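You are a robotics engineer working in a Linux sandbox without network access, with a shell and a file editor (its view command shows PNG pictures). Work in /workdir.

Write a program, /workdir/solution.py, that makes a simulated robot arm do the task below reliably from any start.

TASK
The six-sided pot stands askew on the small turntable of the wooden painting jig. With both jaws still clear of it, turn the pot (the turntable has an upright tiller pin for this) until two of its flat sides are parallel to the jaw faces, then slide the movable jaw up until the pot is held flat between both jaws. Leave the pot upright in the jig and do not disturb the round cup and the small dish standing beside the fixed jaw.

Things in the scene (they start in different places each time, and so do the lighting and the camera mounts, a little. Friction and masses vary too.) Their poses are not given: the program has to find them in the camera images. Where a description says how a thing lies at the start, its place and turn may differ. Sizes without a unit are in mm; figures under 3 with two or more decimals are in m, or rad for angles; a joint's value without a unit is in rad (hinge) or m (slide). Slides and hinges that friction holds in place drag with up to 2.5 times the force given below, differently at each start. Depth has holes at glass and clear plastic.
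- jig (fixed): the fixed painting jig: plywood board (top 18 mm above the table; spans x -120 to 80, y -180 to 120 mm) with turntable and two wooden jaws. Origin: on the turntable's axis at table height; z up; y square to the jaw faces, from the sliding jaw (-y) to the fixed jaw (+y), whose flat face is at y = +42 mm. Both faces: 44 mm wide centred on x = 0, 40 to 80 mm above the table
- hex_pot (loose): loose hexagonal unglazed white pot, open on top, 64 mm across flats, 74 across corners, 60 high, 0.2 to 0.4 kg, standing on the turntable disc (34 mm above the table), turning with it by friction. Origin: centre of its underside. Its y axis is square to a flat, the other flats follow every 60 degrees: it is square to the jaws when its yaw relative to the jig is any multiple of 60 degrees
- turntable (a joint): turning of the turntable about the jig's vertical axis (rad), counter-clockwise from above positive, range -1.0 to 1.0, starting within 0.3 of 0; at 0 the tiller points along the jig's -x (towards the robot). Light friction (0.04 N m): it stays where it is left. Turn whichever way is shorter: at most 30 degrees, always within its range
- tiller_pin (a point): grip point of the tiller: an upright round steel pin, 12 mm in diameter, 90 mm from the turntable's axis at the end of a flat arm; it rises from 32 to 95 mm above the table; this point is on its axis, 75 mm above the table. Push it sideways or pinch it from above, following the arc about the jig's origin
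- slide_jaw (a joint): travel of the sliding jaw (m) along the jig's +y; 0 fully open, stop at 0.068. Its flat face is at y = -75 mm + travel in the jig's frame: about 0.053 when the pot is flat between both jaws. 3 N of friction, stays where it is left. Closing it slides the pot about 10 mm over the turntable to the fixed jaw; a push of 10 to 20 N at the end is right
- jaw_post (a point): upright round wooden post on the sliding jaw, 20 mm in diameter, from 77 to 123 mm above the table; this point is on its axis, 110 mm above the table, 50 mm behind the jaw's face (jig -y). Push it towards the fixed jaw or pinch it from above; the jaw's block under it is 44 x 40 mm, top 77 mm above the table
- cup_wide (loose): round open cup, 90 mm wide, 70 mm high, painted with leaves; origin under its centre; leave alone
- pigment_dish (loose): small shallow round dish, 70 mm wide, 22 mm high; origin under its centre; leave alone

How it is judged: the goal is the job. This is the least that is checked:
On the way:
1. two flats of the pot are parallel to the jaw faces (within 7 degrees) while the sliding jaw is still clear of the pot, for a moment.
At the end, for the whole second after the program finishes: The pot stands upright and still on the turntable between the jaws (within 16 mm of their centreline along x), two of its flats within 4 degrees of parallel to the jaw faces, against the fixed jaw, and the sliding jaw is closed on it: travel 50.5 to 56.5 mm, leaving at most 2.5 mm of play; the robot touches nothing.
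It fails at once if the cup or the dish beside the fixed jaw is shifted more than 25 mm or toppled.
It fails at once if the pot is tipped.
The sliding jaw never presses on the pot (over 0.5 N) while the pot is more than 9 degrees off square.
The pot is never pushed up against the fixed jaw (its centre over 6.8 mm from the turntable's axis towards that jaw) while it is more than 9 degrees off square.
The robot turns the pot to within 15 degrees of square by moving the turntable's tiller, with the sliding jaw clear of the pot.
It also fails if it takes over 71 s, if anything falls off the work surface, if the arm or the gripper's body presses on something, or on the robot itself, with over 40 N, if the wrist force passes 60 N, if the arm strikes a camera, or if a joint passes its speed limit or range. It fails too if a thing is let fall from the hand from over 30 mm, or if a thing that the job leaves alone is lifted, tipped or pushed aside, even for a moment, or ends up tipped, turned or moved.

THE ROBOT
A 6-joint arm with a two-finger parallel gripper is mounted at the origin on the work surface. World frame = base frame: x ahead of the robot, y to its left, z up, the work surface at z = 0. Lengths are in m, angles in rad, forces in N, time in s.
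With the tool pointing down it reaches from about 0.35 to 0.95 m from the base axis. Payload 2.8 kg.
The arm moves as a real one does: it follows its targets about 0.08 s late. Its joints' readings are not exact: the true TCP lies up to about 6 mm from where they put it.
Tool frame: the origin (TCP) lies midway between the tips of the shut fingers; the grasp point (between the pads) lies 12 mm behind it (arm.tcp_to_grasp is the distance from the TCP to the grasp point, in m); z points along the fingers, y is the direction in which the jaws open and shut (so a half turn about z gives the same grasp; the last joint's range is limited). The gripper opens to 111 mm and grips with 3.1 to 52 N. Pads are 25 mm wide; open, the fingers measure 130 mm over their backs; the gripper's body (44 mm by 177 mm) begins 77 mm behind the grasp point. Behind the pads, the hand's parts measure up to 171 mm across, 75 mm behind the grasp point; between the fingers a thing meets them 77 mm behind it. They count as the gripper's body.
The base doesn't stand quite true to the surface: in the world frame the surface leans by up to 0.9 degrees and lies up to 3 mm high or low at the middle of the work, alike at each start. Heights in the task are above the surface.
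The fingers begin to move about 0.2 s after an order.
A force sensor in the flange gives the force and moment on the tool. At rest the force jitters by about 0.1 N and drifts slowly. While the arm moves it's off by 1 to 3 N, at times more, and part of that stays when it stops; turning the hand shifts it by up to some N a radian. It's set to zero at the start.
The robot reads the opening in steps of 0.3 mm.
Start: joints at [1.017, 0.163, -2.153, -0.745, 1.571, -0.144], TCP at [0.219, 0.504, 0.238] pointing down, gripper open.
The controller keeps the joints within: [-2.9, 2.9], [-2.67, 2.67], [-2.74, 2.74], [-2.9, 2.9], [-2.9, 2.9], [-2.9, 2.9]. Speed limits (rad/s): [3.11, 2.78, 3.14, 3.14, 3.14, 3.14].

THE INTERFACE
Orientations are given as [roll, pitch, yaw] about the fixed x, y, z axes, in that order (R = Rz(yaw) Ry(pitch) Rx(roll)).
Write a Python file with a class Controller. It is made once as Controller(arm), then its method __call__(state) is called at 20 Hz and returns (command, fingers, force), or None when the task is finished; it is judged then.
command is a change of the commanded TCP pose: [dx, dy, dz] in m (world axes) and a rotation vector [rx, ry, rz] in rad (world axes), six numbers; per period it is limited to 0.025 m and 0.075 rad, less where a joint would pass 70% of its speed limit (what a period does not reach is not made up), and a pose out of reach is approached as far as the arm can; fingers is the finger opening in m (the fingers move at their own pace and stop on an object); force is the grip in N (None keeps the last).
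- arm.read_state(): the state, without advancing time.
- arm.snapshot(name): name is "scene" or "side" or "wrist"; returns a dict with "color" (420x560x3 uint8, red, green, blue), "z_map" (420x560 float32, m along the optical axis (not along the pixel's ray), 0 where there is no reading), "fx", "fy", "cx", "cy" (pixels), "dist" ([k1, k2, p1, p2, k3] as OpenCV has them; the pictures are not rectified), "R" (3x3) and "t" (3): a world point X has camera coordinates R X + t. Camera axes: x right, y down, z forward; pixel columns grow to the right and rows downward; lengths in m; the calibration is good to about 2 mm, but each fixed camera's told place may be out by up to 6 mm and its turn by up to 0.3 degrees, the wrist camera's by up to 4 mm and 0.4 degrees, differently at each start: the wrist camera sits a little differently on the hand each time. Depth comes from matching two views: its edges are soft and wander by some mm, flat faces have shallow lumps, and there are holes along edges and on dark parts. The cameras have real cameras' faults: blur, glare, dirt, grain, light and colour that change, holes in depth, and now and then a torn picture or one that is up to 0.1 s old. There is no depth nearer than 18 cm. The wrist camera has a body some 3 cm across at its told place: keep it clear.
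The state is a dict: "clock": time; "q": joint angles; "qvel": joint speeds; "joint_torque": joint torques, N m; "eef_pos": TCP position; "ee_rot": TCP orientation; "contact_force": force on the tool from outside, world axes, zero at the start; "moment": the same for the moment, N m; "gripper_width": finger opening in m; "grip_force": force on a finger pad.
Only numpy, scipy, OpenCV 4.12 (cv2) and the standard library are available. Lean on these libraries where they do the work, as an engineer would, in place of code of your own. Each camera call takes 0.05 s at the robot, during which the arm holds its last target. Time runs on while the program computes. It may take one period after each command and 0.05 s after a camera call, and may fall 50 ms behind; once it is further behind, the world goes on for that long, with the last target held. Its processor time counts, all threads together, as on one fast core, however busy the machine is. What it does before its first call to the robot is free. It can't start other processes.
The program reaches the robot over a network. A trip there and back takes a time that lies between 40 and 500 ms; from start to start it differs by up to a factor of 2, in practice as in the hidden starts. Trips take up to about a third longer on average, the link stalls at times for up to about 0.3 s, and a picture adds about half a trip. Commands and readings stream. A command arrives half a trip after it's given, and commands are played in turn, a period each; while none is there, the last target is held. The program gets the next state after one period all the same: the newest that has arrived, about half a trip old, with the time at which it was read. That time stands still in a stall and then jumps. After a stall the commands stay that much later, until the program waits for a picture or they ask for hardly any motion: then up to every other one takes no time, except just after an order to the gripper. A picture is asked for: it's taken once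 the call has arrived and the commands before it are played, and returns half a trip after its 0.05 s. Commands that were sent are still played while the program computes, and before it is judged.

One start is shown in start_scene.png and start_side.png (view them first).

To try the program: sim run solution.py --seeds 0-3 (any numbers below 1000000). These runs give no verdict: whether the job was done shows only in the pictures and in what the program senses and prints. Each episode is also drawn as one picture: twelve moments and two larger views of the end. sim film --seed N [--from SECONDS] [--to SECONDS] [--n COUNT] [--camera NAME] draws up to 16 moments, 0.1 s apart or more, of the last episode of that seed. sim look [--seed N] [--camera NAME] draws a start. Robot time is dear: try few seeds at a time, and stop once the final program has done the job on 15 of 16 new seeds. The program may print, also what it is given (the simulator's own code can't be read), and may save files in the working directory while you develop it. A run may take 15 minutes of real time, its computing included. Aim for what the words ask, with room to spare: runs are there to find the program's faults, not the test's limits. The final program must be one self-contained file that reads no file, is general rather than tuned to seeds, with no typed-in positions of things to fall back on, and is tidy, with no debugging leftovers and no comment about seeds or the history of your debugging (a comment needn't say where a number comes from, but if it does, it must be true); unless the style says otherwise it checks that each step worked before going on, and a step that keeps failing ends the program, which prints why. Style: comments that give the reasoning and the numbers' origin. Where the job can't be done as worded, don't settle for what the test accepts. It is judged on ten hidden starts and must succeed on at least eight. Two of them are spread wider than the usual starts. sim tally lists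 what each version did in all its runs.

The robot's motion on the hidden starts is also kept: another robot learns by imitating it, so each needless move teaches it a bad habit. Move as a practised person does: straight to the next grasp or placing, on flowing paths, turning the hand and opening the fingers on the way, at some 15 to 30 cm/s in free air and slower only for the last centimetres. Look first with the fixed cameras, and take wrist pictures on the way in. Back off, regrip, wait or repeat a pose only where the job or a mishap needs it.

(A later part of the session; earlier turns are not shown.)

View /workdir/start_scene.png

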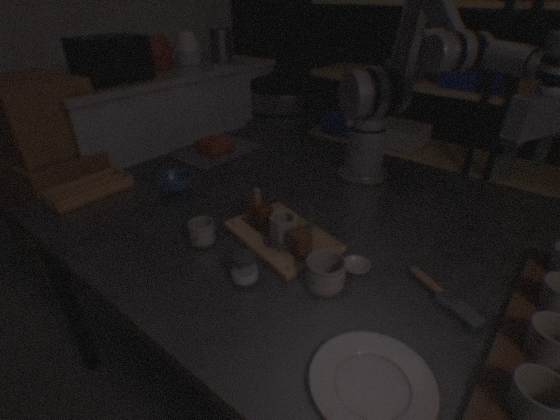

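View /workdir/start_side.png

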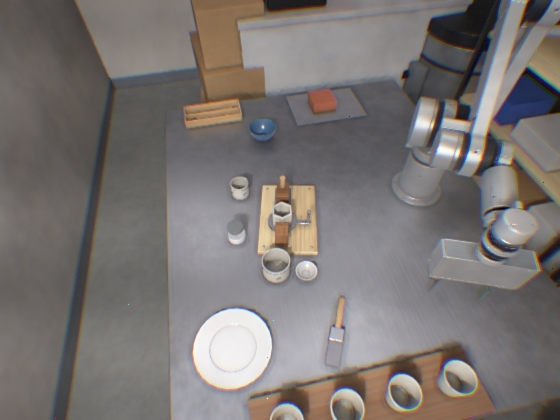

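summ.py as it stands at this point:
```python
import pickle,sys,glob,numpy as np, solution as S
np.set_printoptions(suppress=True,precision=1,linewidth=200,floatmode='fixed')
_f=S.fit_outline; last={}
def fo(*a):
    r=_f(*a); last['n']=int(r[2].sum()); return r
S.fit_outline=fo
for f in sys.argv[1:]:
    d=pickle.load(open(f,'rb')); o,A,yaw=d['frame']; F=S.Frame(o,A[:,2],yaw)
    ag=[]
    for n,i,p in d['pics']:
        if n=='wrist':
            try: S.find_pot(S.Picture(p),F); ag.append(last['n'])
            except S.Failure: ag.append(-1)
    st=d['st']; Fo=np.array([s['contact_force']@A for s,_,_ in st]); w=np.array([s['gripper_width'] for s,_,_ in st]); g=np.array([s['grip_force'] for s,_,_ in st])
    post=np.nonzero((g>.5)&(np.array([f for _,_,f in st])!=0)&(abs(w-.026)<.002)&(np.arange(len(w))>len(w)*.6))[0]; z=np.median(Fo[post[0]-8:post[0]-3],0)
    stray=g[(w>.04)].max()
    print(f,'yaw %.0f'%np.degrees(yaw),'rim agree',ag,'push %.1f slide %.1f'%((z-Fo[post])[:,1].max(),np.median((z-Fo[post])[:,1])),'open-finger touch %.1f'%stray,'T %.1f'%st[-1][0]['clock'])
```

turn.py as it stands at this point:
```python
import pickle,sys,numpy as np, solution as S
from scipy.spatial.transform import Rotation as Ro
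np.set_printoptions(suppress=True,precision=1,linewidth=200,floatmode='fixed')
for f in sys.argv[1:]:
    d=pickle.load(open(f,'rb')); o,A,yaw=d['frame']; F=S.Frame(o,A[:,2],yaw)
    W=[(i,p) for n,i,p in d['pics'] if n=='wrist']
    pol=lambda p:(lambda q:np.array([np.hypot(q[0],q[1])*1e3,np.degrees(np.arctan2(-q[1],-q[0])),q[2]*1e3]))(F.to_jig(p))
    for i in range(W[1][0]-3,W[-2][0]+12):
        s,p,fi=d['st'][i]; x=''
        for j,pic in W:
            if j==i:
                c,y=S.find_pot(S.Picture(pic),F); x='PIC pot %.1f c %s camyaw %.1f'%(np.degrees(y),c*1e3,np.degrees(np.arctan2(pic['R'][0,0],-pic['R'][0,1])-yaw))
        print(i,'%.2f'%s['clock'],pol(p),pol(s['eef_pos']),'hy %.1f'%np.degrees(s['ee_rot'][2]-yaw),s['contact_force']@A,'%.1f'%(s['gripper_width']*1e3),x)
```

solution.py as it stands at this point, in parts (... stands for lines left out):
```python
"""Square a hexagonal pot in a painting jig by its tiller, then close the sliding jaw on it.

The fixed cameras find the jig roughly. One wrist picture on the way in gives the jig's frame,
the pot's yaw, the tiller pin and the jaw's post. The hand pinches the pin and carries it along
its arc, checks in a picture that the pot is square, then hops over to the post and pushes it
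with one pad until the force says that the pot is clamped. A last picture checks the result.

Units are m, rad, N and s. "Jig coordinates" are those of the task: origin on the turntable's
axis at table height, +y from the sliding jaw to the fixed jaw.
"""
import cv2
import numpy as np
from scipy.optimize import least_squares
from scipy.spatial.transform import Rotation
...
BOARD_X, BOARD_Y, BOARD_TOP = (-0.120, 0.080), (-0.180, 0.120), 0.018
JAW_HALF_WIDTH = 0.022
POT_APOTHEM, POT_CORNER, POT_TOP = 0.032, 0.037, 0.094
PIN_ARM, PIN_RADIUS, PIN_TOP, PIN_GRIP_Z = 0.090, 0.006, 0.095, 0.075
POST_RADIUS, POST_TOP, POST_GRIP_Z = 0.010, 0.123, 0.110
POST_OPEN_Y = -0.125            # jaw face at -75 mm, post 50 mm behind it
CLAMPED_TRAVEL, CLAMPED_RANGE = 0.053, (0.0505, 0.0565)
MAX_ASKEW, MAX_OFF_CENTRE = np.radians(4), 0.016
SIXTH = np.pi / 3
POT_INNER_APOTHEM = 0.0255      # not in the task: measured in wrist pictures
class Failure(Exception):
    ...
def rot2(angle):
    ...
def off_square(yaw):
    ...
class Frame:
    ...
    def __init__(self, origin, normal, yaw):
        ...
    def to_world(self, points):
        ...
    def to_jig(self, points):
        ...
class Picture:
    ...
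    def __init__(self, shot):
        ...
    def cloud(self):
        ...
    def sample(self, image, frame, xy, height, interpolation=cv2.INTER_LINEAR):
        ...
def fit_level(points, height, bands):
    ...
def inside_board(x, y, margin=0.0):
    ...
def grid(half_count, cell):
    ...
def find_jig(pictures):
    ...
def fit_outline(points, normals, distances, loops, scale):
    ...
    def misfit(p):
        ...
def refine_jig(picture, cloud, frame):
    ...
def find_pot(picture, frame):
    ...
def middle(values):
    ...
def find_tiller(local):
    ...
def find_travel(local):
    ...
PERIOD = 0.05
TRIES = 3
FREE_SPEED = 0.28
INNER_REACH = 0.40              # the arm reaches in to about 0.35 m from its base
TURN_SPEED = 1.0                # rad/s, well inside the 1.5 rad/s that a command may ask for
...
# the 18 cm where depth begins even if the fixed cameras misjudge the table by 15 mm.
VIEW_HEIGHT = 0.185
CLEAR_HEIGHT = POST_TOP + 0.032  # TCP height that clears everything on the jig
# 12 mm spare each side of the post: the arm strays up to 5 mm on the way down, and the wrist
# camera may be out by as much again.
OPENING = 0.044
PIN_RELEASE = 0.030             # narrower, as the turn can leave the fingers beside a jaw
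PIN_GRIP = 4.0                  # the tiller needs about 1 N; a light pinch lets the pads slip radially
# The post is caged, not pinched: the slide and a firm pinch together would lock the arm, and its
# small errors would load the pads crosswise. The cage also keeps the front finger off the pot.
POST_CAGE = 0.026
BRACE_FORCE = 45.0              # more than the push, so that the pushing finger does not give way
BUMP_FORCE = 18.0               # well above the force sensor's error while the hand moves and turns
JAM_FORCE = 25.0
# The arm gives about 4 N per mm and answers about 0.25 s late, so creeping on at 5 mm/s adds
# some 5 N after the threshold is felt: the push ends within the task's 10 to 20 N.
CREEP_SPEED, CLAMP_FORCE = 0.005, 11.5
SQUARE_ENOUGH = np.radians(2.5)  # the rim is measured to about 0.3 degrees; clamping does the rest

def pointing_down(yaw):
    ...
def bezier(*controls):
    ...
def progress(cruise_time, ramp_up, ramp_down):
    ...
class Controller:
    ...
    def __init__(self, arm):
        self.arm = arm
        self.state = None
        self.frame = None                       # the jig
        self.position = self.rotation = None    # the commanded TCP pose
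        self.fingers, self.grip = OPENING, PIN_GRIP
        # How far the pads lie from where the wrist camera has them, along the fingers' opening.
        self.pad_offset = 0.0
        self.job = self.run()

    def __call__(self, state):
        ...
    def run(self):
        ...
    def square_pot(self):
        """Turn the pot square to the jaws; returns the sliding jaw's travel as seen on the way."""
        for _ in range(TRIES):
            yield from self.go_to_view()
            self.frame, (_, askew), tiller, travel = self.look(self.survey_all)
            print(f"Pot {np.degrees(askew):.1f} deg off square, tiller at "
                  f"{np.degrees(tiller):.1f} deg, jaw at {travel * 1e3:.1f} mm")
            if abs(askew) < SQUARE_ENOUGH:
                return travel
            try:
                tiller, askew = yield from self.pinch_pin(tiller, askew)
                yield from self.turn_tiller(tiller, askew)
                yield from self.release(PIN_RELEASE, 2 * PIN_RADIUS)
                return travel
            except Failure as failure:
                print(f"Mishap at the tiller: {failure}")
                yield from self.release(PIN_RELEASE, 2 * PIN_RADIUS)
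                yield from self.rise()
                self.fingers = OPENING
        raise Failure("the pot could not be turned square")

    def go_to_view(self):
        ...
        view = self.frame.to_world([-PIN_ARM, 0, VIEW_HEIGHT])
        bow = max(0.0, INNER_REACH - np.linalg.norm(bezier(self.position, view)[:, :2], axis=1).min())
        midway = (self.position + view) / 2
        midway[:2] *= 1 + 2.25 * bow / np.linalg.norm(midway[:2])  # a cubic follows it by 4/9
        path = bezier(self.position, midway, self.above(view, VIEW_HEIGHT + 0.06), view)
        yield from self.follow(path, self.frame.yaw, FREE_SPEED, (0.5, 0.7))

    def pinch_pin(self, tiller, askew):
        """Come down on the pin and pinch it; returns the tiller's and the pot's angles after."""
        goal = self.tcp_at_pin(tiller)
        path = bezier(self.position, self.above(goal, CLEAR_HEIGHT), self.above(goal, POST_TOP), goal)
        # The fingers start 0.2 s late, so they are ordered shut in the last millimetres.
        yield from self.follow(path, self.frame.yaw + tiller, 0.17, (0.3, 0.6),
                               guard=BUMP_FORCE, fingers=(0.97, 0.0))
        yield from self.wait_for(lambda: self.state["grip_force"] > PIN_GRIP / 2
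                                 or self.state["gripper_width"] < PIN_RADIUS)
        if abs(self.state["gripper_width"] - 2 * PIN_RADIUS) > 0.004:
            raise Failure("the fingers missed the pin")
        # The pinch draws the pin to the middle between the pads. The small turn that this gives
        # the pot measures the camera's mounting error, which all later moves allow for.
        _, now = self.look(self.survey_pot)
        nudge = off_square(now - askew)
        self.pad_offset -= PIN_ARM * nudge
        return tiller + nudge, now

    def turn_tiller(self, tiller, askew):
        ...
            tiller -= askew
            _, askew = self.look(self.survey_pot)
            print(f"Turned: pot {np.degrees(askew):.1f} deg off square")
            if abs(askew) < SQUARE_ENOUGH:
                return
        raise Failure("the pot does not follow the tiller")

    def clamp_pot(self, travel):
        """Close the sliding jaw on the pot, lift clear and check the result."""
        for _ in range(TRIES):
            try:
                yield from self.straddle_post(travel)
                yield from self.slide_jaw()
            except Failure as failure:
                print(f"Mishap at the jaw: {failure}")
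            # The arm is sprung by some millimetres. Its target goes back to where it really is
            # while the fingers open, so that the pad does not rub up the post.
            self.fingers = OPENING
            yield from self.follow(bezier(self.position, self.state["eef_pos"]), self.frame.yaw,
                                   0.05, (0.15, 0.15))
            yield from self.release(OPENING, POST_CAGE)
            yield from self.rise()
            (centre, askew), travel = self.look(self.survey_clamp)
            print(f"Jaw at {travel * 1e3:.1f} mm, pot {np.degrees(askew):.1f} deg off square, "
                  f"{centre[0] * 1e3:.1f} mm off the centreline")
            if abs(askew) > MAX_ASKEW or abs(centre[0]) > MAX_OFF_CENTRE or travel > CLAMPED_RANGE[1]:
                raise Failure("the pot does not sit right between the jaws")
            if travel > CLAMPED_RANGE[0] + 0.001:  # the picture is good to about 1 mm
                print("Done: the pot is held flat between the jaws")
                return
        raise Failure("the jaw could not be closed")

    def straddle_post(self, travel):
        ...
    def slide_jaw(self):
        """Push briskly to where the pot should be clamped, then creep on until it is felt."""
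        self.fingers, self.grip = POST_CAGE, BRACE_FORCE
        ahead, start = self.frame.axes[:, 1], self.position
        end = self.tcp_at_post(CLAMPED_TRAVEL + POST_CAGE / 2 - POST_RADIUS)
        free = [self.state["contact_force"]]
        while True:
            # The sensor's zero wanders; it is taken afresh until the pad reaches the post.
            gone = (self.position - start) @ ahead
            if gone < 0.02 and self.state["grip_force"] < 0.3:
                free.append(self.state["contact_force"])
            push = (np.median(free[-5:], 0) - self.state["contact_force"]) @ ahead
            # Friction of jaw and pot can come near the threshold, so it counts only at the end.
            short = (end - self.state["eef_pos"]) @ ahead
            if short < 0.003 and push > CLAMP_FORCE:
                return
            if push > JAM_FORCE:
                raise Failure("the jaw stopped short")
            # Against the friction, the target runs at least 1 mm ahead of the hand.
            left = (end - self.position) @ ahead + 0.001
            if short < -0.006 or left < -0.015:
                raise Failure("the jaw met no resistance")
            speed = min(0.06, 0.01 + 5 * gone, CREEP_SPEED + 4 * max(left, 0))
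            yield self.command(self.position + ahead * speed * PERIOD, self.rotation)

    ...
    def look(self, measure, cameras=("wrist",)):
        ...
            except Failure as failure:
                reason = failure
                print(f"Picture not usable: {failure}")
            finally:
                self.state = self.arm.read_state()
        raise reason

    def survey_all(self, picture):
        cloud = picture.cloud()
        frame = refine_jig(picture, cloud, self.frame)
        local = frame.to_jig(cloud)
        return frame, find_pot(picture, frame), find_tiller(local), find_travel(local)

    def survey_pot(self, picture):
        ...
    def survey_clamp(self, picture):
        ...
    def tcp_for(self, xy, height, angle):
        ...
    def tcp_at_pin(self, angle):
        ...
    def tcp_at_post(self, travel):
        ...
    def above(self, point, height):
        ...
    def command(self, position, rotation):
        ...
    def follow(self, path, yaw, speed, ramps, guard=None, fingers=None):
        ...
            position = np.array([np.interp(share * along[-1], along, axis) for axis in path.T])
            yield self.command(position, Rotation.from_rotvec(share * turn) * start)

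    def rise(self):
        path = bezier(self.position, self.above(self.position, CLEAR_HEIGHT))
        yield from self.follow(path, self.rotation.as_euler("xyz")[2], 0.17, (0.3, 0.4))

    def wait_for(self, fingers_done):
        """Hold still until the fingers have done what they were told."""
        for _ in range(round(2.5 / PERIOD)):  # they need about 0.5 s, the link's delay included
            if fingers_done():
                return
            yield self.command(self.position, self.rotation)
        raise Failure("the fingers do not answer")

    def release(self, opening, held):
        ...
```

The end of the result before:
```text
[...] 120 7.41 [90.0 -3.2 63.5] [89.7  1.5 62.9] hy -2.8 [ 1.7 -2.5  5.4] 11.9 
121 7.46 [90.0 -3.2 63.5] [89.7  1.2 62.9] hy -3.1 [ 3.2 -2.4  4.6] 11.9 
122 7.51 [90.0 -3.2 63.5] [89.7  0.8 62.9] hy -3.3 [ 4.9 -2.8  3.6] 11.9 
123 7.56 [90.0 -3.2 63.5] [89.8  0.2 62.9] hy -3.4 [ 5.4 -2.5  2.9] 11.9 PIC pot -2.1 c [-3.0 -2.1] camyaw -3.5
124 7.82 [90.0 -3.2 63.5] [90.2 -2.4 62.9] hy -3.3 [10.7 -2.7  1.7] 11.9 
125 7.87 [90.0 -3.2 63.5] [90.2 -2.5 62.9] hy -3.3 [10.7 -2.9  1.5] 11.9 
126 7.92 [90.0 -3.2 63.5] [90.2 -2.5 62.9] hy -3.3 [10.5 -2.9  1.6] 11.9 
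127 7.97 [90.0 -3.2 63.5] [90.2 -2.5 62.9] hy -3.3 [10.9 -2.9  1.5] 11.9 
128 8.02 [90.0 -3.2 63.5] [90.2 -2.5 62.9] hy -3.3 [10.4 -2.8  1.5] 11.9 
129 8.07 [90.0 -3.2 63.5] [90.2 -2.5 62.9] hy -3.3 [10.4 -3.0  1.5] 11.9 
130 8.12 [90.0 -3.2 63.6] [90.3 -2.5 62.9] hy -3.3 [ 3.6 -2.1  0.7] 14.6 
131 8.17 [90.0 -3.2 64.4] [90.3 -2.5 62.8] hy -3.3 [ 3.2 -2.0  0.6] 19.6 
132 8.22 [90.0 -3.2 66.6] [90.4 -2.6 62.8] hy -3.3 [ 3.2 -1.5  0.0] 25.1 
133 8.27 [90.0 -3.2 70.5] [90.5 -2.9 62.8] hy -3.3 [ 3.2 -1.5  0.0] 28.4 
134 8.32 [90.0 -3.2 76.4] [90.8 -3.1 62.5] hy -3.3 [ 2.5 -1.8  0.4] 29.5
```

```bash
cd /workdir; python - <<'E'
s=open('solution.py').read()
def rep(a,b):
    global s
    assert s.count(a)==1,a
    s=s.replace(a,b)
rep('''The hand pinches the pin and carries it along
its arc, checks in a picture that the pot is square, then hops over to the post and pushes it
with one pad until the force says that the pot is clamped. A last picture checks the result.''','''The hand takes the pin between its pads and
leads it along its arc, checks in a picture that the pot is square, then hops over to the post and
pushes it until the force says that the pot is clamped. A last picture checks the result.''')
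a=s.index("PIN_GRIP = 4.0"); b=s.index("BUMP_FORCE =")
s=s[:a]+'''# Pin and post are caged between the pads, not pinched. Each can follow one track only, so a
# pinch would turn the arm's small errors into cross loads, under which the arm stays some 5 mm
# short of its target. Narrowing on the post also keeps the front finger away from the pot.
PIN_CAGE, POST_CAGE = 0.014, 0.026
PIN_PLAY = (PIN_CAGE / 2 - PIN_RADIUS) / PIN_ARM  # the tiller's play each way in the cage, rad
LIGHT_GRIP = 5.0                # the tiller needs about 1 N
BRACE_GRIP = 45.0               # more than the push, so that the pushing finger does not give way
'''+s[b:]
s=s.replace("BRACE_FORCE","BRACE_GRIP").replace("OPENING, PIN_GRIP\n","OPENING, LIGHT_GRIP\n")
s=s.replace("self.release(PIN_RELEASE, 2 * PIN_RADIUS)","self.release(PIN_RELEASE, PIN_CAGE)")
rep('''                tiller, askew = yield from self.pinch_pin(tiller, askew)
                yield from self.turn_tiller(tiller, askew)
''','''                hand, tiller, askew = yield from self.cage_pin(tiller, askew)
                yield from self.turn_tiller(hand, tiller, askew)
''')
a=s.index("    def pinch_pin"); b=s.index("    def clamp_pot")
s=s[:a]+'''    def cage_pin(self, tiller, askew):
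        """Come down on the pin and close in on it.

        Returns where the hand and the tiller then stand on the arc, and the pot's yaw off square.
        """
        goal = self.tcp_at_pin(tiller)
        path = bezier(self.position, self.above(goal, CLEAR_HEIGHT), self.above(goal, POST_TOP), goal)
        # The fingers start 0.2 s late, so they get their order in the last millimetres.
        yield from self.follow(path, self.frame.yaw + tiller, 0.17, (0.3, 0.6),
                               guard=BUMP_FORCE, fingers=(0.97, PIN_CAGE))
        if not (yield from self.wait_for(lambda: self.state["gripper_width"] < PIN_CAGE + 0.002)):
            raise Failure("the fingers do not close round the pin")
        # If the pin is off the middle, one pad nudges it and then stays against it. The pot's
        # turn thus measures the camera's mounting error, which all later moves allow for.
        _, now = self.look(self.survey_pot)
        nudge = off_square(now - askew)
        miss = nudge + np.clip(nudge, -PIN_PLAY, PIN_PLAY)
        self.pad_offset -= PIN_ARM * miss
        return tiller + miss, tiller + nudge, now

    def turn_tiller(self, hand, tiller, askew):
        """Lead the pin along its arc the shorter way, which always stays within its range.

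        The hand turns with the tiller: the pad pushes square to it, and the camera stays over
        the pot.
        """
        for _ in range(TRIES):
            goal = tiller - askew - np.sign(askew) * PIN_PLAY
            arc = np.array([self.tcp_at_pin(angle) for angle in np.linspace(hand, goal, 30)])
            yaw = self.rotation.as_euler("xyz")[2] + goal - hand
            yield from self.follow(arc, yaw, 0.06, (0.3, 0.5), guard=BUMP_FORCE)
            # The arm needs a moment to work off its joints' friction; the picture has the last word.
            yield from self.wait_for(lambda: self.lag()[1] < 0.001, 0.8)
            _, now = self.look(self.survey_pot)
            print(f"Turned: pot {np.degrees(now):.1f} deg off square")
            if abs(now) < SQUARE_ENOUGH:
                return
            if abs(now) > 3 * SQUARE_ENOUGH:  # more than the arm's lag could explain
                break
            hand, tiller, askew = goal, tiller - askew + now, now
        raise Failure("the pot does not follow the tiller")

'''+s[b:]
rep('''    def survey_all(''','''    def lag(self):
        """How far the TCP is from its target, along each of the hand's axes."""
        return np.abs(self.rotation.inv().apply(self.position - self.state["eef_pos"]))

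    def survey_all(''')
s=s[:s.index("    def wait_for")]+'''    def wait_for(self, condition, timeout=2.5):
        """Hold still until the condition is met or the time is up; returns whether it is met."""
        for _ in range(round(timeout / PERIOD)):
            if condition():
                break
            yield self.command(self.position, self.rotation)
        return condition()

    def release(self, opening, cage):
        """Open the fingers and wait until they are seen to have left the width `cage`."""
        self.fingers = opening
        if not (yield from self.wait_for(lambda: self.state["gripper_width"] > cage + 0.002)):
            raise Failure("the fingers do not open")
'''
open('solution.py','w').write(s)
E
rm data/r_*; cat solution.py tail.py > dev.py; sim run dev.py --seeds 100,104,106,107 | grep -v drawn; python summ.py data/r_*; python turn.py data/r_0.639* data/r_0.724*
```

```text
seed 100: ran (14.27 s, 0.26 s of it while the program computed)
  peaks (forces smoothed over 0.04 s; joint_speed as a share of its limit): {'wrist_N': 19.49, 'joint_speed': 0.24}
  printed:
    Pot 19.8 deg off square, tiller at 16.4 deg, jaw at 8.6 mm
    Turned: pot 0.0 deg off square
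    Jaw at 53.1 mm, pot 0.1 deg off square, 0.7 mm off the centreline
    Done: the pot is held flat between the jaws
    data/r_0.596_0.056.pkl
seed 104: ran (13.7 s, 0.27 s of it while the program computed)
  peaks (forces smoothed over 0.04 s; joint_speed as a share of its limit): {'wrist_N': 17.97, 'joint_speed': 0.24}
  printed:
    Pot -19.9 deg off square, tiller at -4.3 deg, jaw at 10.0 mm
    Turned: pot -0.9 deg off square
    Jaw at 53.3 mm, pot -0.1 deg off square, 0.1 mm off the centreline
    Done: the pot is held flat between the jaws
    data/r_0.639_0.053.pkl
seed 106: ran (15.07 s, 0.2 s of it while the program computed)
  peaks (forces smoothed over 0.04 s; joint_speed as a share of its limit): {'wrist_N': 16.18, 'joint_speed': 0.22}
  printed:
    Pot 15.8 deg off square, tiller at 16.4 deg, jaw at 2.6 mm
    Turned: pot 0.2 deg off square
    Jaw at 53.4 mm, pot -0.1 deg off square, -2.7 mm off the centreline
    Done: the pot is held flat between the jaws
    data/r_0.724_0.031.pkl
seed 107: ran (13.66 s, 0.2 s of it while the program computed)
  peaks (forces smoothed over 0.04 s; joint_speed as a share of its limit): {'wrist_N': 18.11, 'joint_speed': 0.31}
  printed:
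    Pot -20.3 deg off square, tiller at -0.6 deg, jaw at 2.1 mm
    Turned: pot 0.3 deg off square
    Jaw at 53.3 mm, pot -0.1 deg off square, -2.4 mm off the centreline
    Done: the pot is held flat between the jaws
    data/r_0.541_0.043.pkl
4 run
data/r_0.541_0.043.pkl yaw 9 rim agree [145, 140, 145, 180] push 16.2 slide 7.0 open-finger touch 0.0 T 12.1
data/r_0.596_0.056.pkl yaw -19 rim agree [167, 159, 154, 171] push 17.5 slide 5.4 open-finger touch 0.0 T 12.5
data/r_0.639_0.053.pkl yaw -15 rim agree [138, 160, 165, 174] push 15.5 slide 7.7 open-finger touch 0.0 T 12.1
data/r_0.724_0.031.pkl yaw -2 rim agree [136, 157, 162, 169] push 15.7 slide 9.0 open-finger touch 0.0 T 13.5
81 4.89 [90.0 -4.3 63.5] [89.1 -4.4 64.3] hy -4.3 [-1.1 -1.6  0.3] 27.6 
82 4.94 [90.0 -4.3 63.5] [89.3 -4.4 64.2] hy -4.3 [-1.1 -1.7  0.3] 21.5 
83 4.99 [90.0 -4.3 63.5] [89.5 -4.5 64.1] hy -4.3 [-1.2 -1.7  0.2] 16.8 
84 5.04 [90.0 -4.2 63.5] [89.6 -4.5 64.1] hy -4.3 [-1.1 -1.5  0.1] 14.9 PIC pot -20.0 c [-0.1 -0.5] camyaw -4.3
85 5.32 [90.0 -3.9 63.5] [89.8 -4.5 64.0] hy -4.3 [-0.8 -2.2  0.4] 14.1 
86 5.37 [90.0 -3.2 63.5] [89.8 -4.5 64.0] hy -4.3 [-0.6 -2.2  0.5] 14.1 
87 5.42 [90.0 -2.1 63.5] [89.8 -4.5 64.0] hy -4.3 [-0.6 -1.9  0.6] 14.1 
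88 5.47 [90.0 -0.5 63.5] [89.9 -4.5 63.9] hy -4.3 [-0.8 -1.7  0.9] 14.1 
89 5.52 [90.0  1.4 63.5] [90.0 -4.4 63.9] hy -4.3 [-0.6 -1.5  0.3] 14.1 
90 5.57 [90.0  3.3 63.5] [90.3 -4.3 63.7] hy -3.9 [-0.4 -1.6 -0.1] 14.1 
91 5.62 [90.0  5.2 63.5] [90.9 -4.2 63.4] hy -2.9 [-0.6 -1.7 -0.1] 14.1 
92 5.67 [90.0  7.1 63.5] [91.7 -4.0 63.2] hy -1.6 [-1.0 -1.1  0.6] 14.1 
93 5.72 [90.0  8.9 63.5] [92.4 -3.2 62.8] hy 0.1 [-1.0 -1.0  0.3] 14.1 
94 5.77 [90.0 10.7 63.5] [92.6 -1.8 62.4] hy 2.0 [-0.9  0.3  0.6] 14.1 
95 5.82 [90.0 12.3 63.5] [92.7 -0.0 62.0] hy 3.8 [0.5 0.7 0.8] 14.1 
96 5.87 [90.0 13.7 63.5] [92.7  1.8 61.6] hy 5.7 [-1.1  0.5  1.1] 14.1 
97 5.92 [90.0 14.8 63.5] [92.6  3.7 61.3] hy 7.6 [-0.7  0.7  0.9] 14.1 
98 5.97 [90.0 15.6 63.5] [92.6  5.5 61.0] hy 9.4 [-1.6  1.0 -0.3] 14.1 
99 6.02 [90.0 16.1 63.5] [92.5  7.3 60.9] hy 11.2 [-1.7  0.1  1.0] 14.1 
100 6.07 [90.0 16.4 63.5] [92.4  8.9 60.9] hy 12.7 [-1.5  0.4 -0.7] 14.1 
101 6.12 [90.0 16.5 63.5] [92.3 10.3 61.0] hy 14.0 [-1.3 -0.9 -0.6] 14.1 
102 6.17 [90.0 16.5 63.5] [92.1 11.4 61.1] hy 15.1 [-2.0 -0.0 -0.5] 14.1 
103 6.22 [90.0 16.5 63.5] [92.0 12.2 61.1] hy 15.9 [-2.0 -0.4 -0.7] 14.1 
104 6.27 [90.0 16.5 63.5] [91.8 12.9 61.2] hy 16.4 [-1.7  0.3 -0.6] 14.1 
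105 6.32 [90.0 16.5 63.5] [91.6 13.5 61.5] hy 16.6 [-1.5  0.1 -0.7] 14.1 
106 6.37 [90.0 16.5 63.5] [91.2 14.1 62.0] hy 16.7 [-1.7  0.2 -0.3] 14.1 
107 6.42 [90.0 16.5 63.5] [90.9 14.6 62.5] hy 16.7 [-1.2 -0.3 -0.1] 14.1 
108 6.47 [90.0 16.5 63.5] [90.6 15.0 63.0] hy 16.6 [-1.5 -0.3  0.1] 14.1 
109 6.52 [90.0 16.5 63.5] [90.3 15.3 63.3] hy 16.6 [-1.5  0.1 -0.1] 14.1 
110 6.57 [90.0 16.5 63.5] [90.2 15.6 63.6] hy 16.6 [-1.2 -0.3 -0.3] 14.1 
111 6.62 [90.0 16.5 63.5] [90.1 15.8 63.8] hy 16.5 [-1.5 -0.4  0.1] 14.1 
112 6.67 [90.0 16.5 63.5] [90.0 16.0 63.8] hy 16.5 [-1.4 -0.2 -0.6] 14.1 PIC pot -0.9 c [ 0.2 -1.0] camyaw 16.5
113 6.96 [90.0 16.5 63.5] [89.9 16.3 64.0] hy 16.5 [-1.7 -0.1 -0.4] 14.1 
114 7.01 [90.0 16.5 63.5] [89.9 16.3 64.0] hy 16.5 [-2.0 -0.0 -0.4] 14.1 
115 7.06 [90.0 16.5 63.5] [89.9 16.3 64.0] hy 16.5 [-2.2 -0.3 -0.4] 14.1 
116 7.11 [90.0 16.5 63.5] [89.9 16.3 64.0] hy 16.5 [-1.9 -0.0 -0.3] 14.1 
117 7.16 [90.0 16.5 63.5] [89.9 16.3 64.0] hy 16.5 [-1.9 -0.3 -0.6] 14.1 
118 7.21 [90.0 16.5 63.5] [89.9 16.3 64.0] hy 16.5 [-1.9 -0.4 -0.5] 14.1 
119 7.26 [90.0 16.5 63.5] [89.9 16.4 64.1] hy 16.5 [-1.3 -0.8  0.5] 14.9 
120 7.31 [90.0 16.5 63.6] [89.9 16.4 64.1] hy 16.5 [-1.6 -0.8  0.4] 19.0 
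121 7.36 [90.0 16.5 64.4] [89.9 16.4 64.1] hy 16.5 [-1.4 -0.7  0.1] 24.3 
122 7.41 [90.0 16.5 66.7] [89.9 16.4 64.1] hy 16.5 [-1.3 -1.0 -0.0] 28.2 
123 7.46 [90.0 16.5 70.7] [89.9 16.4 64.1] hy 16.5 [-1.4 -0.7 -0.0] 29.3 
87 5.35 [90.0 16.4 63.5] [88.8 16.1 64.6] hy 16.4 [ 1.6 -0.2  0.8] 25.7 
88 5.40 [90.0 16.4 63.5] [89.0 16.1 64.5] hy 16.4 [ 1.8 -0.5  0.9] 19.6 
89 5.45 [90.0 16.4 63.5] [89.1 16.0 64.4] hy 16.4 [ 1.6 -0.8  0.6] 16.0 
90 5.50 [90.0 16.3 63.5] [89.2 16.0 64.4] hy 16.4 [ 1.8 -0.8  0.7] 14.6 PIC pot 15.6 c [-1.9 -2.6] camyaw 16.3
91 5.75 [90.0 16.1 63.5] [89.7 16.5 64.2] hy 16.3 [ 1.9 -0.2  0.6] 14.1 
92 5.80 [90.0 15.4 63.5] [89.7 16.5 64.2] hy 16.3 [ 2.1 -0.1  1.0] 14.1 
93 5.85 [90.0 14.3 63.5] [89.7 16.5 64.2] hy 16.3 [ 2.0 -0.4  0.8] 14.1 
94 5.90 [90.0 12.8 63.5] [89.7 16.5 64.2] hy 16.3 [ 1.7 -0.5  1.0] 14.1 
95 5.95 [90.0 11.0 63.5] [89.8 16.5 64.1] hy 16.3 [ 2.2 -0.8  0.8] 14.1 
96 6.00 [90.0  9.2 63.5] [90.1 16.4 63.9] hy 15.6 [ 2.2 -0.7  0.9] 14.1 
97 6.05 [90.0  7.4 63.5] [90.6 16.3 63.6] hy 14.7 [ 2.5 -1.3  0.1] 14.1 
98 6.10 [90.0  5.7 63.5] [91.1 16.1 63.3] hy 13.3 [ 2.5 -1.5 -0.5] 14.1 
99 6.15 [90.0  4.2 63.5] [91.2 15.4 63.1] hy 11.6 [ 2.7 -1.9  0.2] 14.1 
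100 6.20 [90.0  2.9 63.5] [91.1 14.0 62.9] hy 9.8 [ 2.3 -2.6  1.3] 14.1 
101 6.25 [90.0  1.9 63.5] [91.0 12.4 62.7] hy 8.1 [ 2.4 -2.8  1.4] 14.1 
102 6.30 [90.0  1.1 63.5] [90.9 10.6 62.5] hy 6.3 [ 1.8 -2.8  1.8] 14.1 
103 6.35 [90.0  0.6 63.5] [90.8  8.9 62.3] hy 4.7 [ 1.6 -3.5  0.8] 14.1 
104 6.40 [90.0  0.3 63.5] [90.7  7.4 62.2] hy 3.3 [ 1.4 -2.6  1.3] 14.1 
105 6.45 [90.0  0.2 63.5] [90.6  6.1 62.2] hy 2.2 [ 1.3 -3.0  0.0] 14.1 
106 6.50 [90.0  0.2 63.5] [90.6  5.1 62.2] hy 1.2 [ 1.4 -3.8  0.2] 14.1 
107 6.55 [90.0  0.2 63.5] [90.6  4.4 62.2] hy 0.6 [ 1.2 -2.7 -0.2] 14.1 
108 6.60 [90.0  0.2 63.5] [90.6  3.6 62.2] hy 0.2 [ 1.0 -2.9  0.4] 14.1 
109 6.65 [90.0  0.2 63.5] [90.6  2.9 62.1] hy 0.0 [ 1.0 -2.9  0.8] 14.1 
110 6.70 [90.0  0.2 63.5] [90.7  2.2 62.1] hy 0.0 [ 1.2 -3.3  0.5] 14.1 
111 6.75 [90.0  0.2 63.5] [90.7  1.7 62.1] hy 0.0 [ 1.9 -2.4  0.4] 14.1 
112 6.80 [90.0  0.2 63.5] [90.7  1.2 62.1] hy 0.1 [ 1.6 -2.3  1.0] 14.1 
113 6.85 [90.0  0.2 63.5] [90.8  0.9 62.1] hy 0.1 [ 1.3 -2.5  0.9] 14.1 
114 6.90 [90.0  0.2 63.5] [90.8  0.6 62.1] hy 0.2 [ 1.5 -2.8  0.8] 14.1 PIC pot 0.2 c [-2.8 -2.2] camyaw 0.2
115 7.16 [90.0  0.2 63.5] [90.4  0.1 63.4] hy 0.2 [ 1.4 -2.8 -0.5] 14.1 
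116 7.21 [90.0  0.2 63.5] [90.3  0.0 63.7] hy 0.2 [ 1.5 -2.4 -0.3] 14.1 
117 7.26 [90.0  0.2 63.5] [90.2 -0.0 63.8] hy 0.2 [ 1.6 -2.4 -0.3] 14.1 
118 7.31 [90.0  0.2 63.5] [90.2 -0.0 63.8] hy 0.2 [ 1.5 -2.3 -0.4] 14.1 
119 7.36 [90.0  0.2 63.5] [90.2 -0.0 63.8] hy 0.2 [ 1.5 -2.2 -0.3] 14.1 
120 7.41 [90.0  0.2 63.5] [90.2 -0.0 63.8] hy 0.2 [ 1.4 -2.3 -0.2] 14.1 
121 7.46 [90.0  0.2 63.6] [90.2 -0.1 63.8] hy 0.2 [ 1.9 -1.3  0.4] 16.6 
122 7.51 [90.0  0.2 64.4] [90.2 -0.1 63.8] hy 0.2 [ 1.8 -1.6  0.1] 21.5 
123 7.56 [90.0  0.2 66.6] [90.2 -0.1 63.8] hy 0.2 [ 1.8 -1.2  0.2] 26.8 
124 7.61 [90.0  0.2 70.5] [90.2 -0.1 63.8] hy 0.2 [ 1.8 -1.0  0.3] 29.0 
125 7.66 [90.0  0.3 76.2] [90.2 -0.1 63.8] hy 0.2 [ 1.7 -1.1  0.7] 29.5
```

```bash
cd /workdir; for n in $(grep -oE '\b[A-Z][A-Z_]{3,}\b' solution.py | sort | uniq -c | awk '$1==1{print $2}'); do echo once: $n; done; grep -niE 'pinch|seed|DBG' solution.py; sed -n 1,30p solution.py; sim run solution.py --seeds 200-207 | grep -v drawn
```

```text
once: INTER_CUBIC
once: INTER_LINEAR
once: INTER_NEAREST
308:# Pin and post are caged between the pads, not pinched. Each can follow one track only, so a
309:# pinch would turn the arm's small errors into cross loads, under which the arm stays some 5 mm
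"""Square a hexagonal pot in a painting jig by its tiller, then close the sliding jaw on it.

The fixed cameras find the jig roughly. One wrist picture on the way in gives the jig's frame,
the pot's yaw, the tiller pin and the jaw's post. The hand takes the pin between its pads and
leads it along its arc, checks in a picture that the pot is square, then hops over to the post and
pushes it until the force says that the pot is clamped. A last picture checks the result.

Units are m, rad, N and s. "Jig coordinates" are those of the task: origin on the turntable's
axis at table height, +y from the sliding jaw to the fixed jaw.
"""
import cv2
import numpy as np
from scipy.optimize import least_squares
from scipy.spatial.transform import Rotation

cv2.setNumThreads(1)  # processor time of all threads counts, so more threads gain nothing

# Dimensions from the task, in jig coordinates.
BOARD_X, BOARD_Y, BOARD_TOP = (-0.120, 0.080), (-0.180, 0.120), 0.018
JAW_HALF_WIDTH = 0.022
POT_APOTHEM, POT_CORNER, POT_TOP = 0.032, 0.037, 0.094
PIN_ARM, PIN_RADIUS, PIN_TOP, PIN_GRIP_Z = 0.090, 0.006, 0.095, 0.075
POST_RADIUS, POST_TOP, POST_GRIP_Z = 0.010, 0.123, 0.110
POST_OPEN_Y = -0.125            # jaw face at -75 mm, post 50 mm behind it
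CLAMPED_TRAVEL, CLAMPED_RANGE = 0.053, (0.0505, 0.0565)
MAX_ASKEW, MAX_OFF_CENTRE = np.radians(4), 0.016
SIXTH = np.pi / 3
POT_INNER_APOTHEM = 0.0255      # not in the task: measured in wrist pictures


seed 200: ran (13.62 s, 0.2 s of it while the program computed)
  peaks (forces smoothed over 0.04 s; joint_speed as a share of its limit): {'wrist_N': 16.08, 'joint_speed': 0.23}
  printed:
    Pot 25.7 deg off square, tiller at 2.6 deg, jaw at 7.9 mm
    Turned: pot -0.3 deg off square
    Jaw at 53.5 mm, pot 0.2 deg off square, -1.7 mm off the centreline
    Done: the pot is held flat between the jaws
seed 201: ran (13.59 s, 0.21 s of it while the program computed)
  peaks (forces smoothed over 0.04 s; joint_speed as a share of its limit): {'wrist_N': 21.25, 'joint_speed': 0.24}
  printed:
    Pot -15.5 deg off square, tiller at 6.4 deg, jaw at 7.8 mm
    Turned: pot 0.0 deg off square
    Jaw at 53.3 mm, pot 0.0 deg off square, -3.3 mm off the centreline
    Done: the pot is held flat between the jaws
seed 202: ran (14.1 s, 0.23 s of it while the program computed)
  peaks (forces smoothed over 0.04 s; joint_speed as a share of its limit): {'wrist_N': 15.14, 'joint_speed': 0.22}
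  printed:
    Pot -17.0 deg off square, tiller at -6.6 deg, jaw at 6.3 mm
    Turned: pot -1.2 deg off square
    Jaw at 53.3 mm, pot -0.1 deg off square, -2.4 mm off the centreline
    Done: the pot is held flat between the jaws
seed 203: ran (13.76 s, 0.21 s of it while the program computed)
  peaks (forces smoothed over 0.04 s; joint_speed as a share of its limit): {'wrist_N': 16.21, 'joint_speed': 0.23}
  printed:
    Pot -18.0 deg off square, tiller at -6.0 deg, jaw at 11.4 mm
    Turned: pot -0.3 deg off square
    Jaw at 53.2 mm, pot -0.3 deg off square, -0.9 mm off the centreline
    Done: the pot is held flat between the jaws
seed 204: ran (15.01 s, 0.21 s of it while the program computed)
  peaks (forces smoothed over 0.04 s; joint_speed as a share of its limit): {'wrist_N': 19.02, 'joint_speed': 0.23}
  printed:
    Pot -21.9 deg off square, tiller at -16.8 deg, jaw at 3.2 mm
    Turned: pot 0.5 deg off square
    Jaw at 53.3 mm, pot -0.2 deg off square, -3.0 mm off the centreline
    Done: the pot is held flat between the jaws
seed 205: ran (13.89 s, 0.21 s of it while the program computed)
  peaks (forces smoothed over 0.04 s; joint_speed as a share of its limit): {'wrist_N': 16.03, 'joint_speed': 0.22}
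  printed:
    Pot -15.3 deg off square, tiller at -2.7 deg, jaw at 2.5 mm
    Turned: pot 0.6 deg off square
    Jaw at 53.1 mm, pot -0.3 deg off square, -0.9 mm off the centreline
    Done: the pot is held flat between the jaws
seed 206: ran (14.68 s, 0.21 s of it while the program computed)
  peaks (forces smoothed over 0.04 s; joint_speed as a share of its limit): {'wrist_N': 17.07, 'joint_speed': 0.24}
  printed:
    Pot -18.4 deg off square, tiller at 13.4 deg, jaw at 1.6 mm
    Turned: pot 1.0 deg off square
    Jaw at 53.1 mm, pot -0.1 deg off square, 0.5 mm off the centreline
    Done: the pot is held flat between the jaws
seed 207: ran (13.52 s, 0.19 s of it while the program computed)
  peaks (forces smoothed over 0.04 s; joint_speed as a share of its limit): {'wrist_N': 16.02, 'joint_speed': 0.23}
  printed:
    Pot -14.5 deg off square, tiller at 10.7 deg, jaw at 6.8 mm
    Turned: pot 0.7 deg off square
    Jaw at 53.2 mm, pot -0.1 deg off square, 1.2 mm off the centreline
    Done: the pot is held flat between the jaws
8 run
```

```bash
cd /workdir; sim run solution.py --seeds 208-215 | grep -v drawn; sim tally solution.py; python - <<'E'
import cv2,glob,numpy as np
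T=[cv2.imread(sorted(glob.glob('pics/film_*_%d.png'%s))[-1])[675:,:600] for s in range(200,216)]
T=[cv2.resize(t[:340],(450,255)) for t in T]
cv2.imwrite('v.png',np.vstack([np.hstack(T[i:i+4]) for i in range(0,16,4)]))
E
sim film --seed 206 --from 4 --to 14 --n 16 --camera wrist
```

View /workdir/v.png

```text
seed 208: ran (14.39 s, 0.22 s of it while the program computed)
  peaks (forces smoothed over 0.04 s; joint_speed as a share of its limit): {'wrist_N': 15.2, 'joint_speed': 0.24}
  printed:
    Pot 18.4 deg off square, tiller at 14.7 deg, jaw at 10.6 mm
    Turned: pot 0.0 deg off square
    Jaw at 53.4 mm, pot -0.2 deg off square, 1.4 mm off the centreline
    Done: the pot is held flat between the jaws
seed 209: ran (14.52 s, 0.19 s of it while the program computed)
  peaks (forces smoothed over 0.04 s; joint_speed as a share of its limit): {'wrist_N': 17.19, 'joint_speed': 0.29}
  printed:
    Pot 25.0 deg off square, tiller at -12.3 deg, jaw at 10.0 mm
    Turned: pot -0.9 deg off square
    Jaw at 53.6 mm, pot 0.1 deg off square, 0.7 mm off the centreline
    Done: the pot is held flat between the jaws
seed 210: ran (14.69 s, 0.21 s of it while the program computed)
  peaks (forces smoothed over 0.04 s; joint_speed as a share of its limit): {'wrist_N': 18.47, 'joint_speed': 0.24}
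  printed:
    Pot -26.5 deg off square, tiller at -16.7 deg, jaw at 8.2 mm
    Turned: pot -0.3 deg off square
    Jaw at 53.2 mm, pot -0.0 deg off square, -1.8 mm off the centreline
    Done: the pot is held flat between the jaws
seed 211: ran (14.62 s, 0.22 s of it while the program computed)
  peaks (forces smoothed over 0.04 s; joint_speed as a share of its limit): {'wrist_N': 15.27, 'joint_speed': 0.24}
  printed:
    Pot -25.8 deg off square, tiller at -5.9 deg, jaw at 13.6 mm
    Turned: pot -0.2 deg off square
    Jaw at 53.3 mm, pot -0.0 deg off square, 0.6 mm off the centreline
    Done: the pot is held flat between the jaws
seed 212: ran (14.22 s, 0.21 s of it while the program computed)
  peaks (forces smoothed over 0.04 s; joint_speed as a share of its limit): {'wrist_N': 16.95, 'joint_speed': 0.31}
  printed:
    Pot -22.4 deg off square, tiller at -11.1 deg, jaw at 2.4 mm
    Turned: pot -1.6 deg off square
    Jaw at 53.4 mm, pot -0.2 deg off square, 1.0 mm off the centreline
    Done: the pot is held flat between the jaws
seed 213: ran (13.53 s, 0.23 s of it while the program computed)
  peaks (forces smoothed over 0.04 s; joint_speed as a share of its limit): {'wrist_N': 15.96, 'joint_speed': 0.23}
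  printed:
    Pot 15.5 deg off square, tiller at -3.1 deg, jaw at 11.2 mm
    Turned: pot 0.6 deg off square
    Jaw at 53.7 mm, pot -0.2 deg off square, 0.7 mm off the centreline
    Done: the pot is held flat between the jaws
seed 214: ran (14.97 s, 0.22 s of it while the program computed)
  peaks (forces smoothed over 0.04 s; joint_speed as a share of its limit): {'wrist_N': 16.72, 'joint_speed': 0.22}
  printed:
    Pot -23.9 deg off square, tiller at -1.0 deg, jaw at 11.4 mm
    Turned: pot 0.3 deg off square
    Jaw at 53.4 mm, pot -0.1 deg off square, 2.9 mm off the centreline
    Done: the pot is held flat between the jaws
seed 215: ran (14.06 s, 0.21 s of it while the program computed)
  peaks (forces smoothed over 0.04 s; joint_speed as a share of its limit): {'wrist_N': 16.49, 'joint_speed': 0.34}
  printed:
    Pot 24.5 deg off square, tiller at 1.1 deg, jaw at 2.6 mm
    Turned: pot -0.1 deg off square
    Jaw at 53.9 mm, pot -0.2 deg off square, -1.5 mm off the centreline
    Done: the pot is held flat between the jaws
8 run
version 1, cap.py: 1 runs, on seeds 0; peak wrist force 0 N, highest fall 0 mm, largest shift of a thing to be left alone 0 mm
version 2, cap.py: 7 runs, on seeds 1-7; peak wrist force 0 N, highest fall 0 mm, largest shift of a thing to be left alone 0 mm
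version 3, cap2.py: 4 runs, on seeds 0-3; peak wrist force 1 N, highest fall 0 mm, largest shift of a thing to be left alone 0 mm
version 4, dev.py: 2 runs, on seeds 0-1; peak wrist force 21 N, highest fall 0 mm, largest shift of a thing to be left alone 0 mm
version 5, dev.py: 4 runs, on seeds 2-5; peak wrist force 47 N, highest fall 0 mm, largest shift of a thing to be left alone 0 mm
version 6, dev.py: 3 runs, on seeds 3-5; peak wrist force 21 N, highest fall 0 mm, largest shift of a thing to be left alone 0 mm
version 7, solution.py: 8 runs, on seeds 100-107; peak wrist force 23 N, highest fall 0 mm, largest shift of a thing to be left alone 0 mm
version 8, dev.py: 2 runs, on seeds 104,106; peak wrist force 18 N, highest fall 0 mm, largest shift of a thing to be left alone 0 mm
version 9, dev.py: 4 runs, on seeds 100,104,106-107; peak wrist force 20 N, highest fall 0 mm, largest shift of a thing to be left alone 0 mm
version 10, solution.py as it stands: 16 runs, on seeds 200-215; peak wrist force 21 N, highest fall 0 mm, largest shift of a thing to be left alone 0 mm
picture: /workdir/pics/part_0_206.png
```

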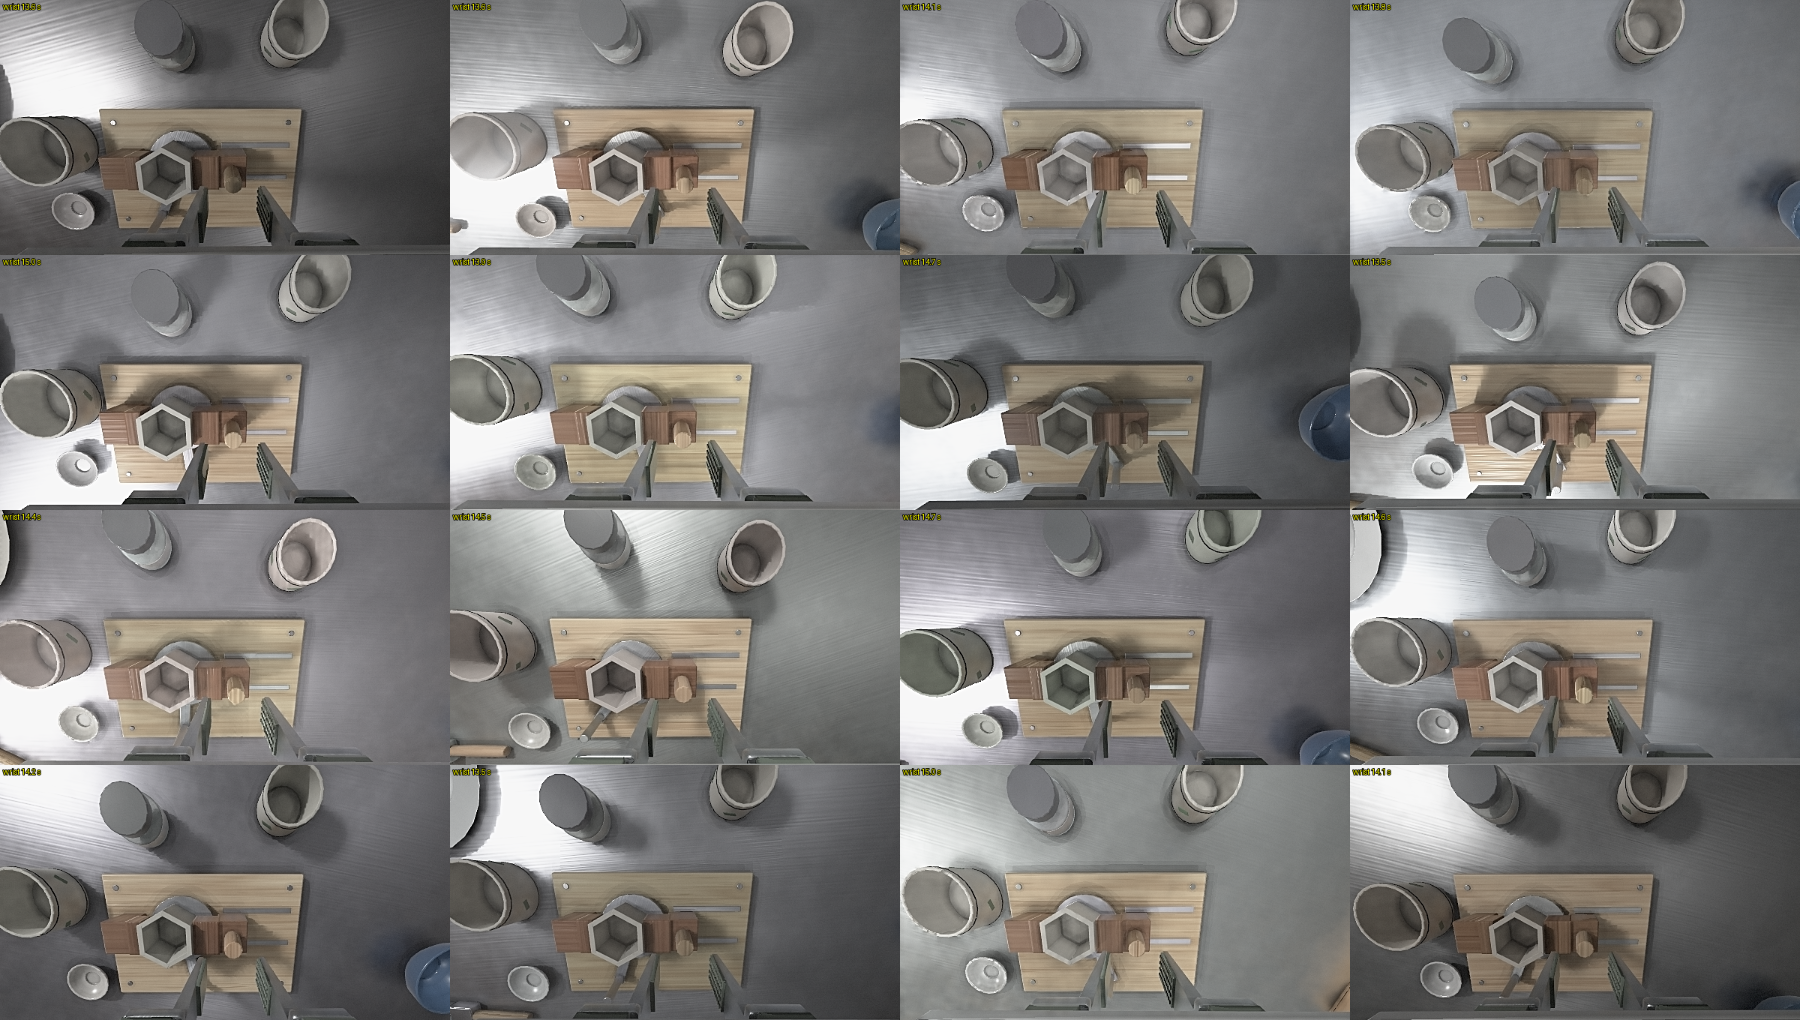

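View /workdir/pics/part_0_206.png

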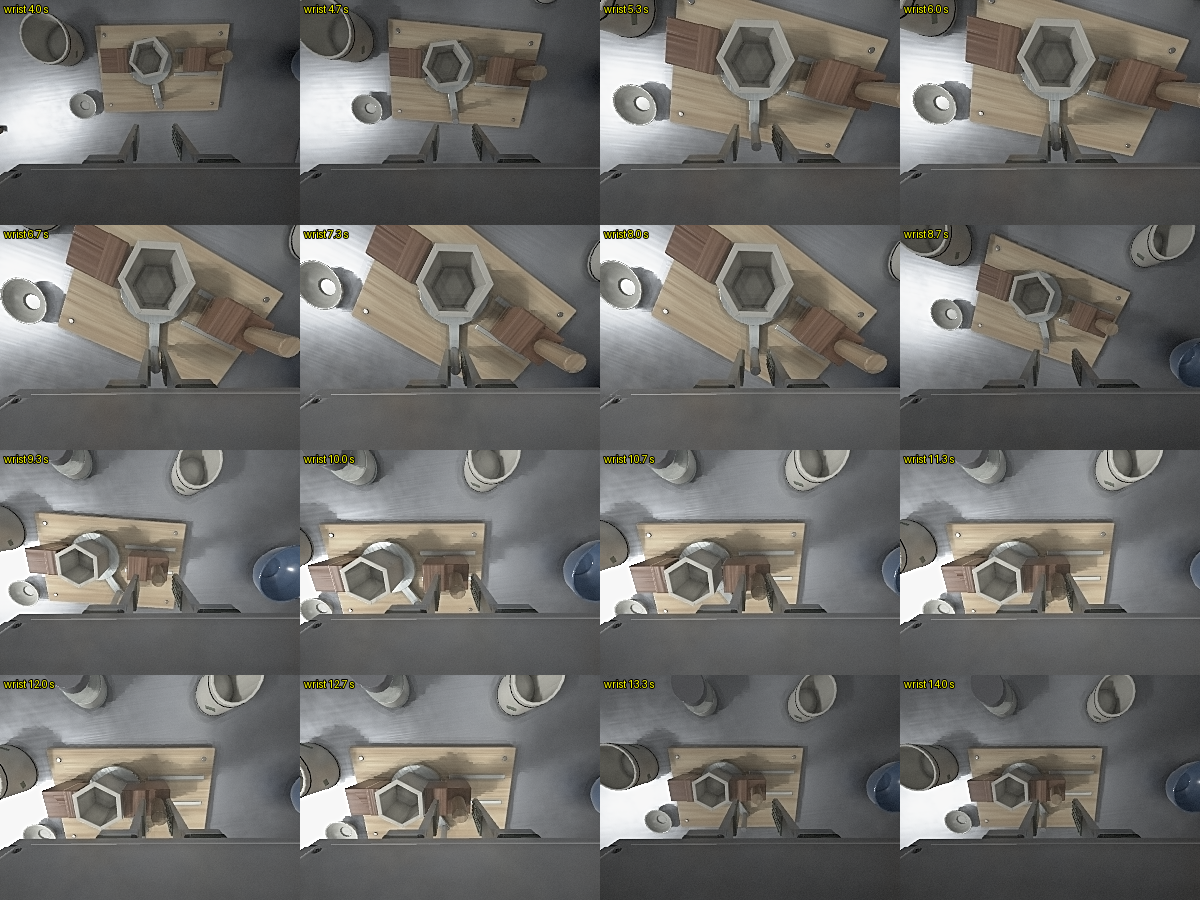

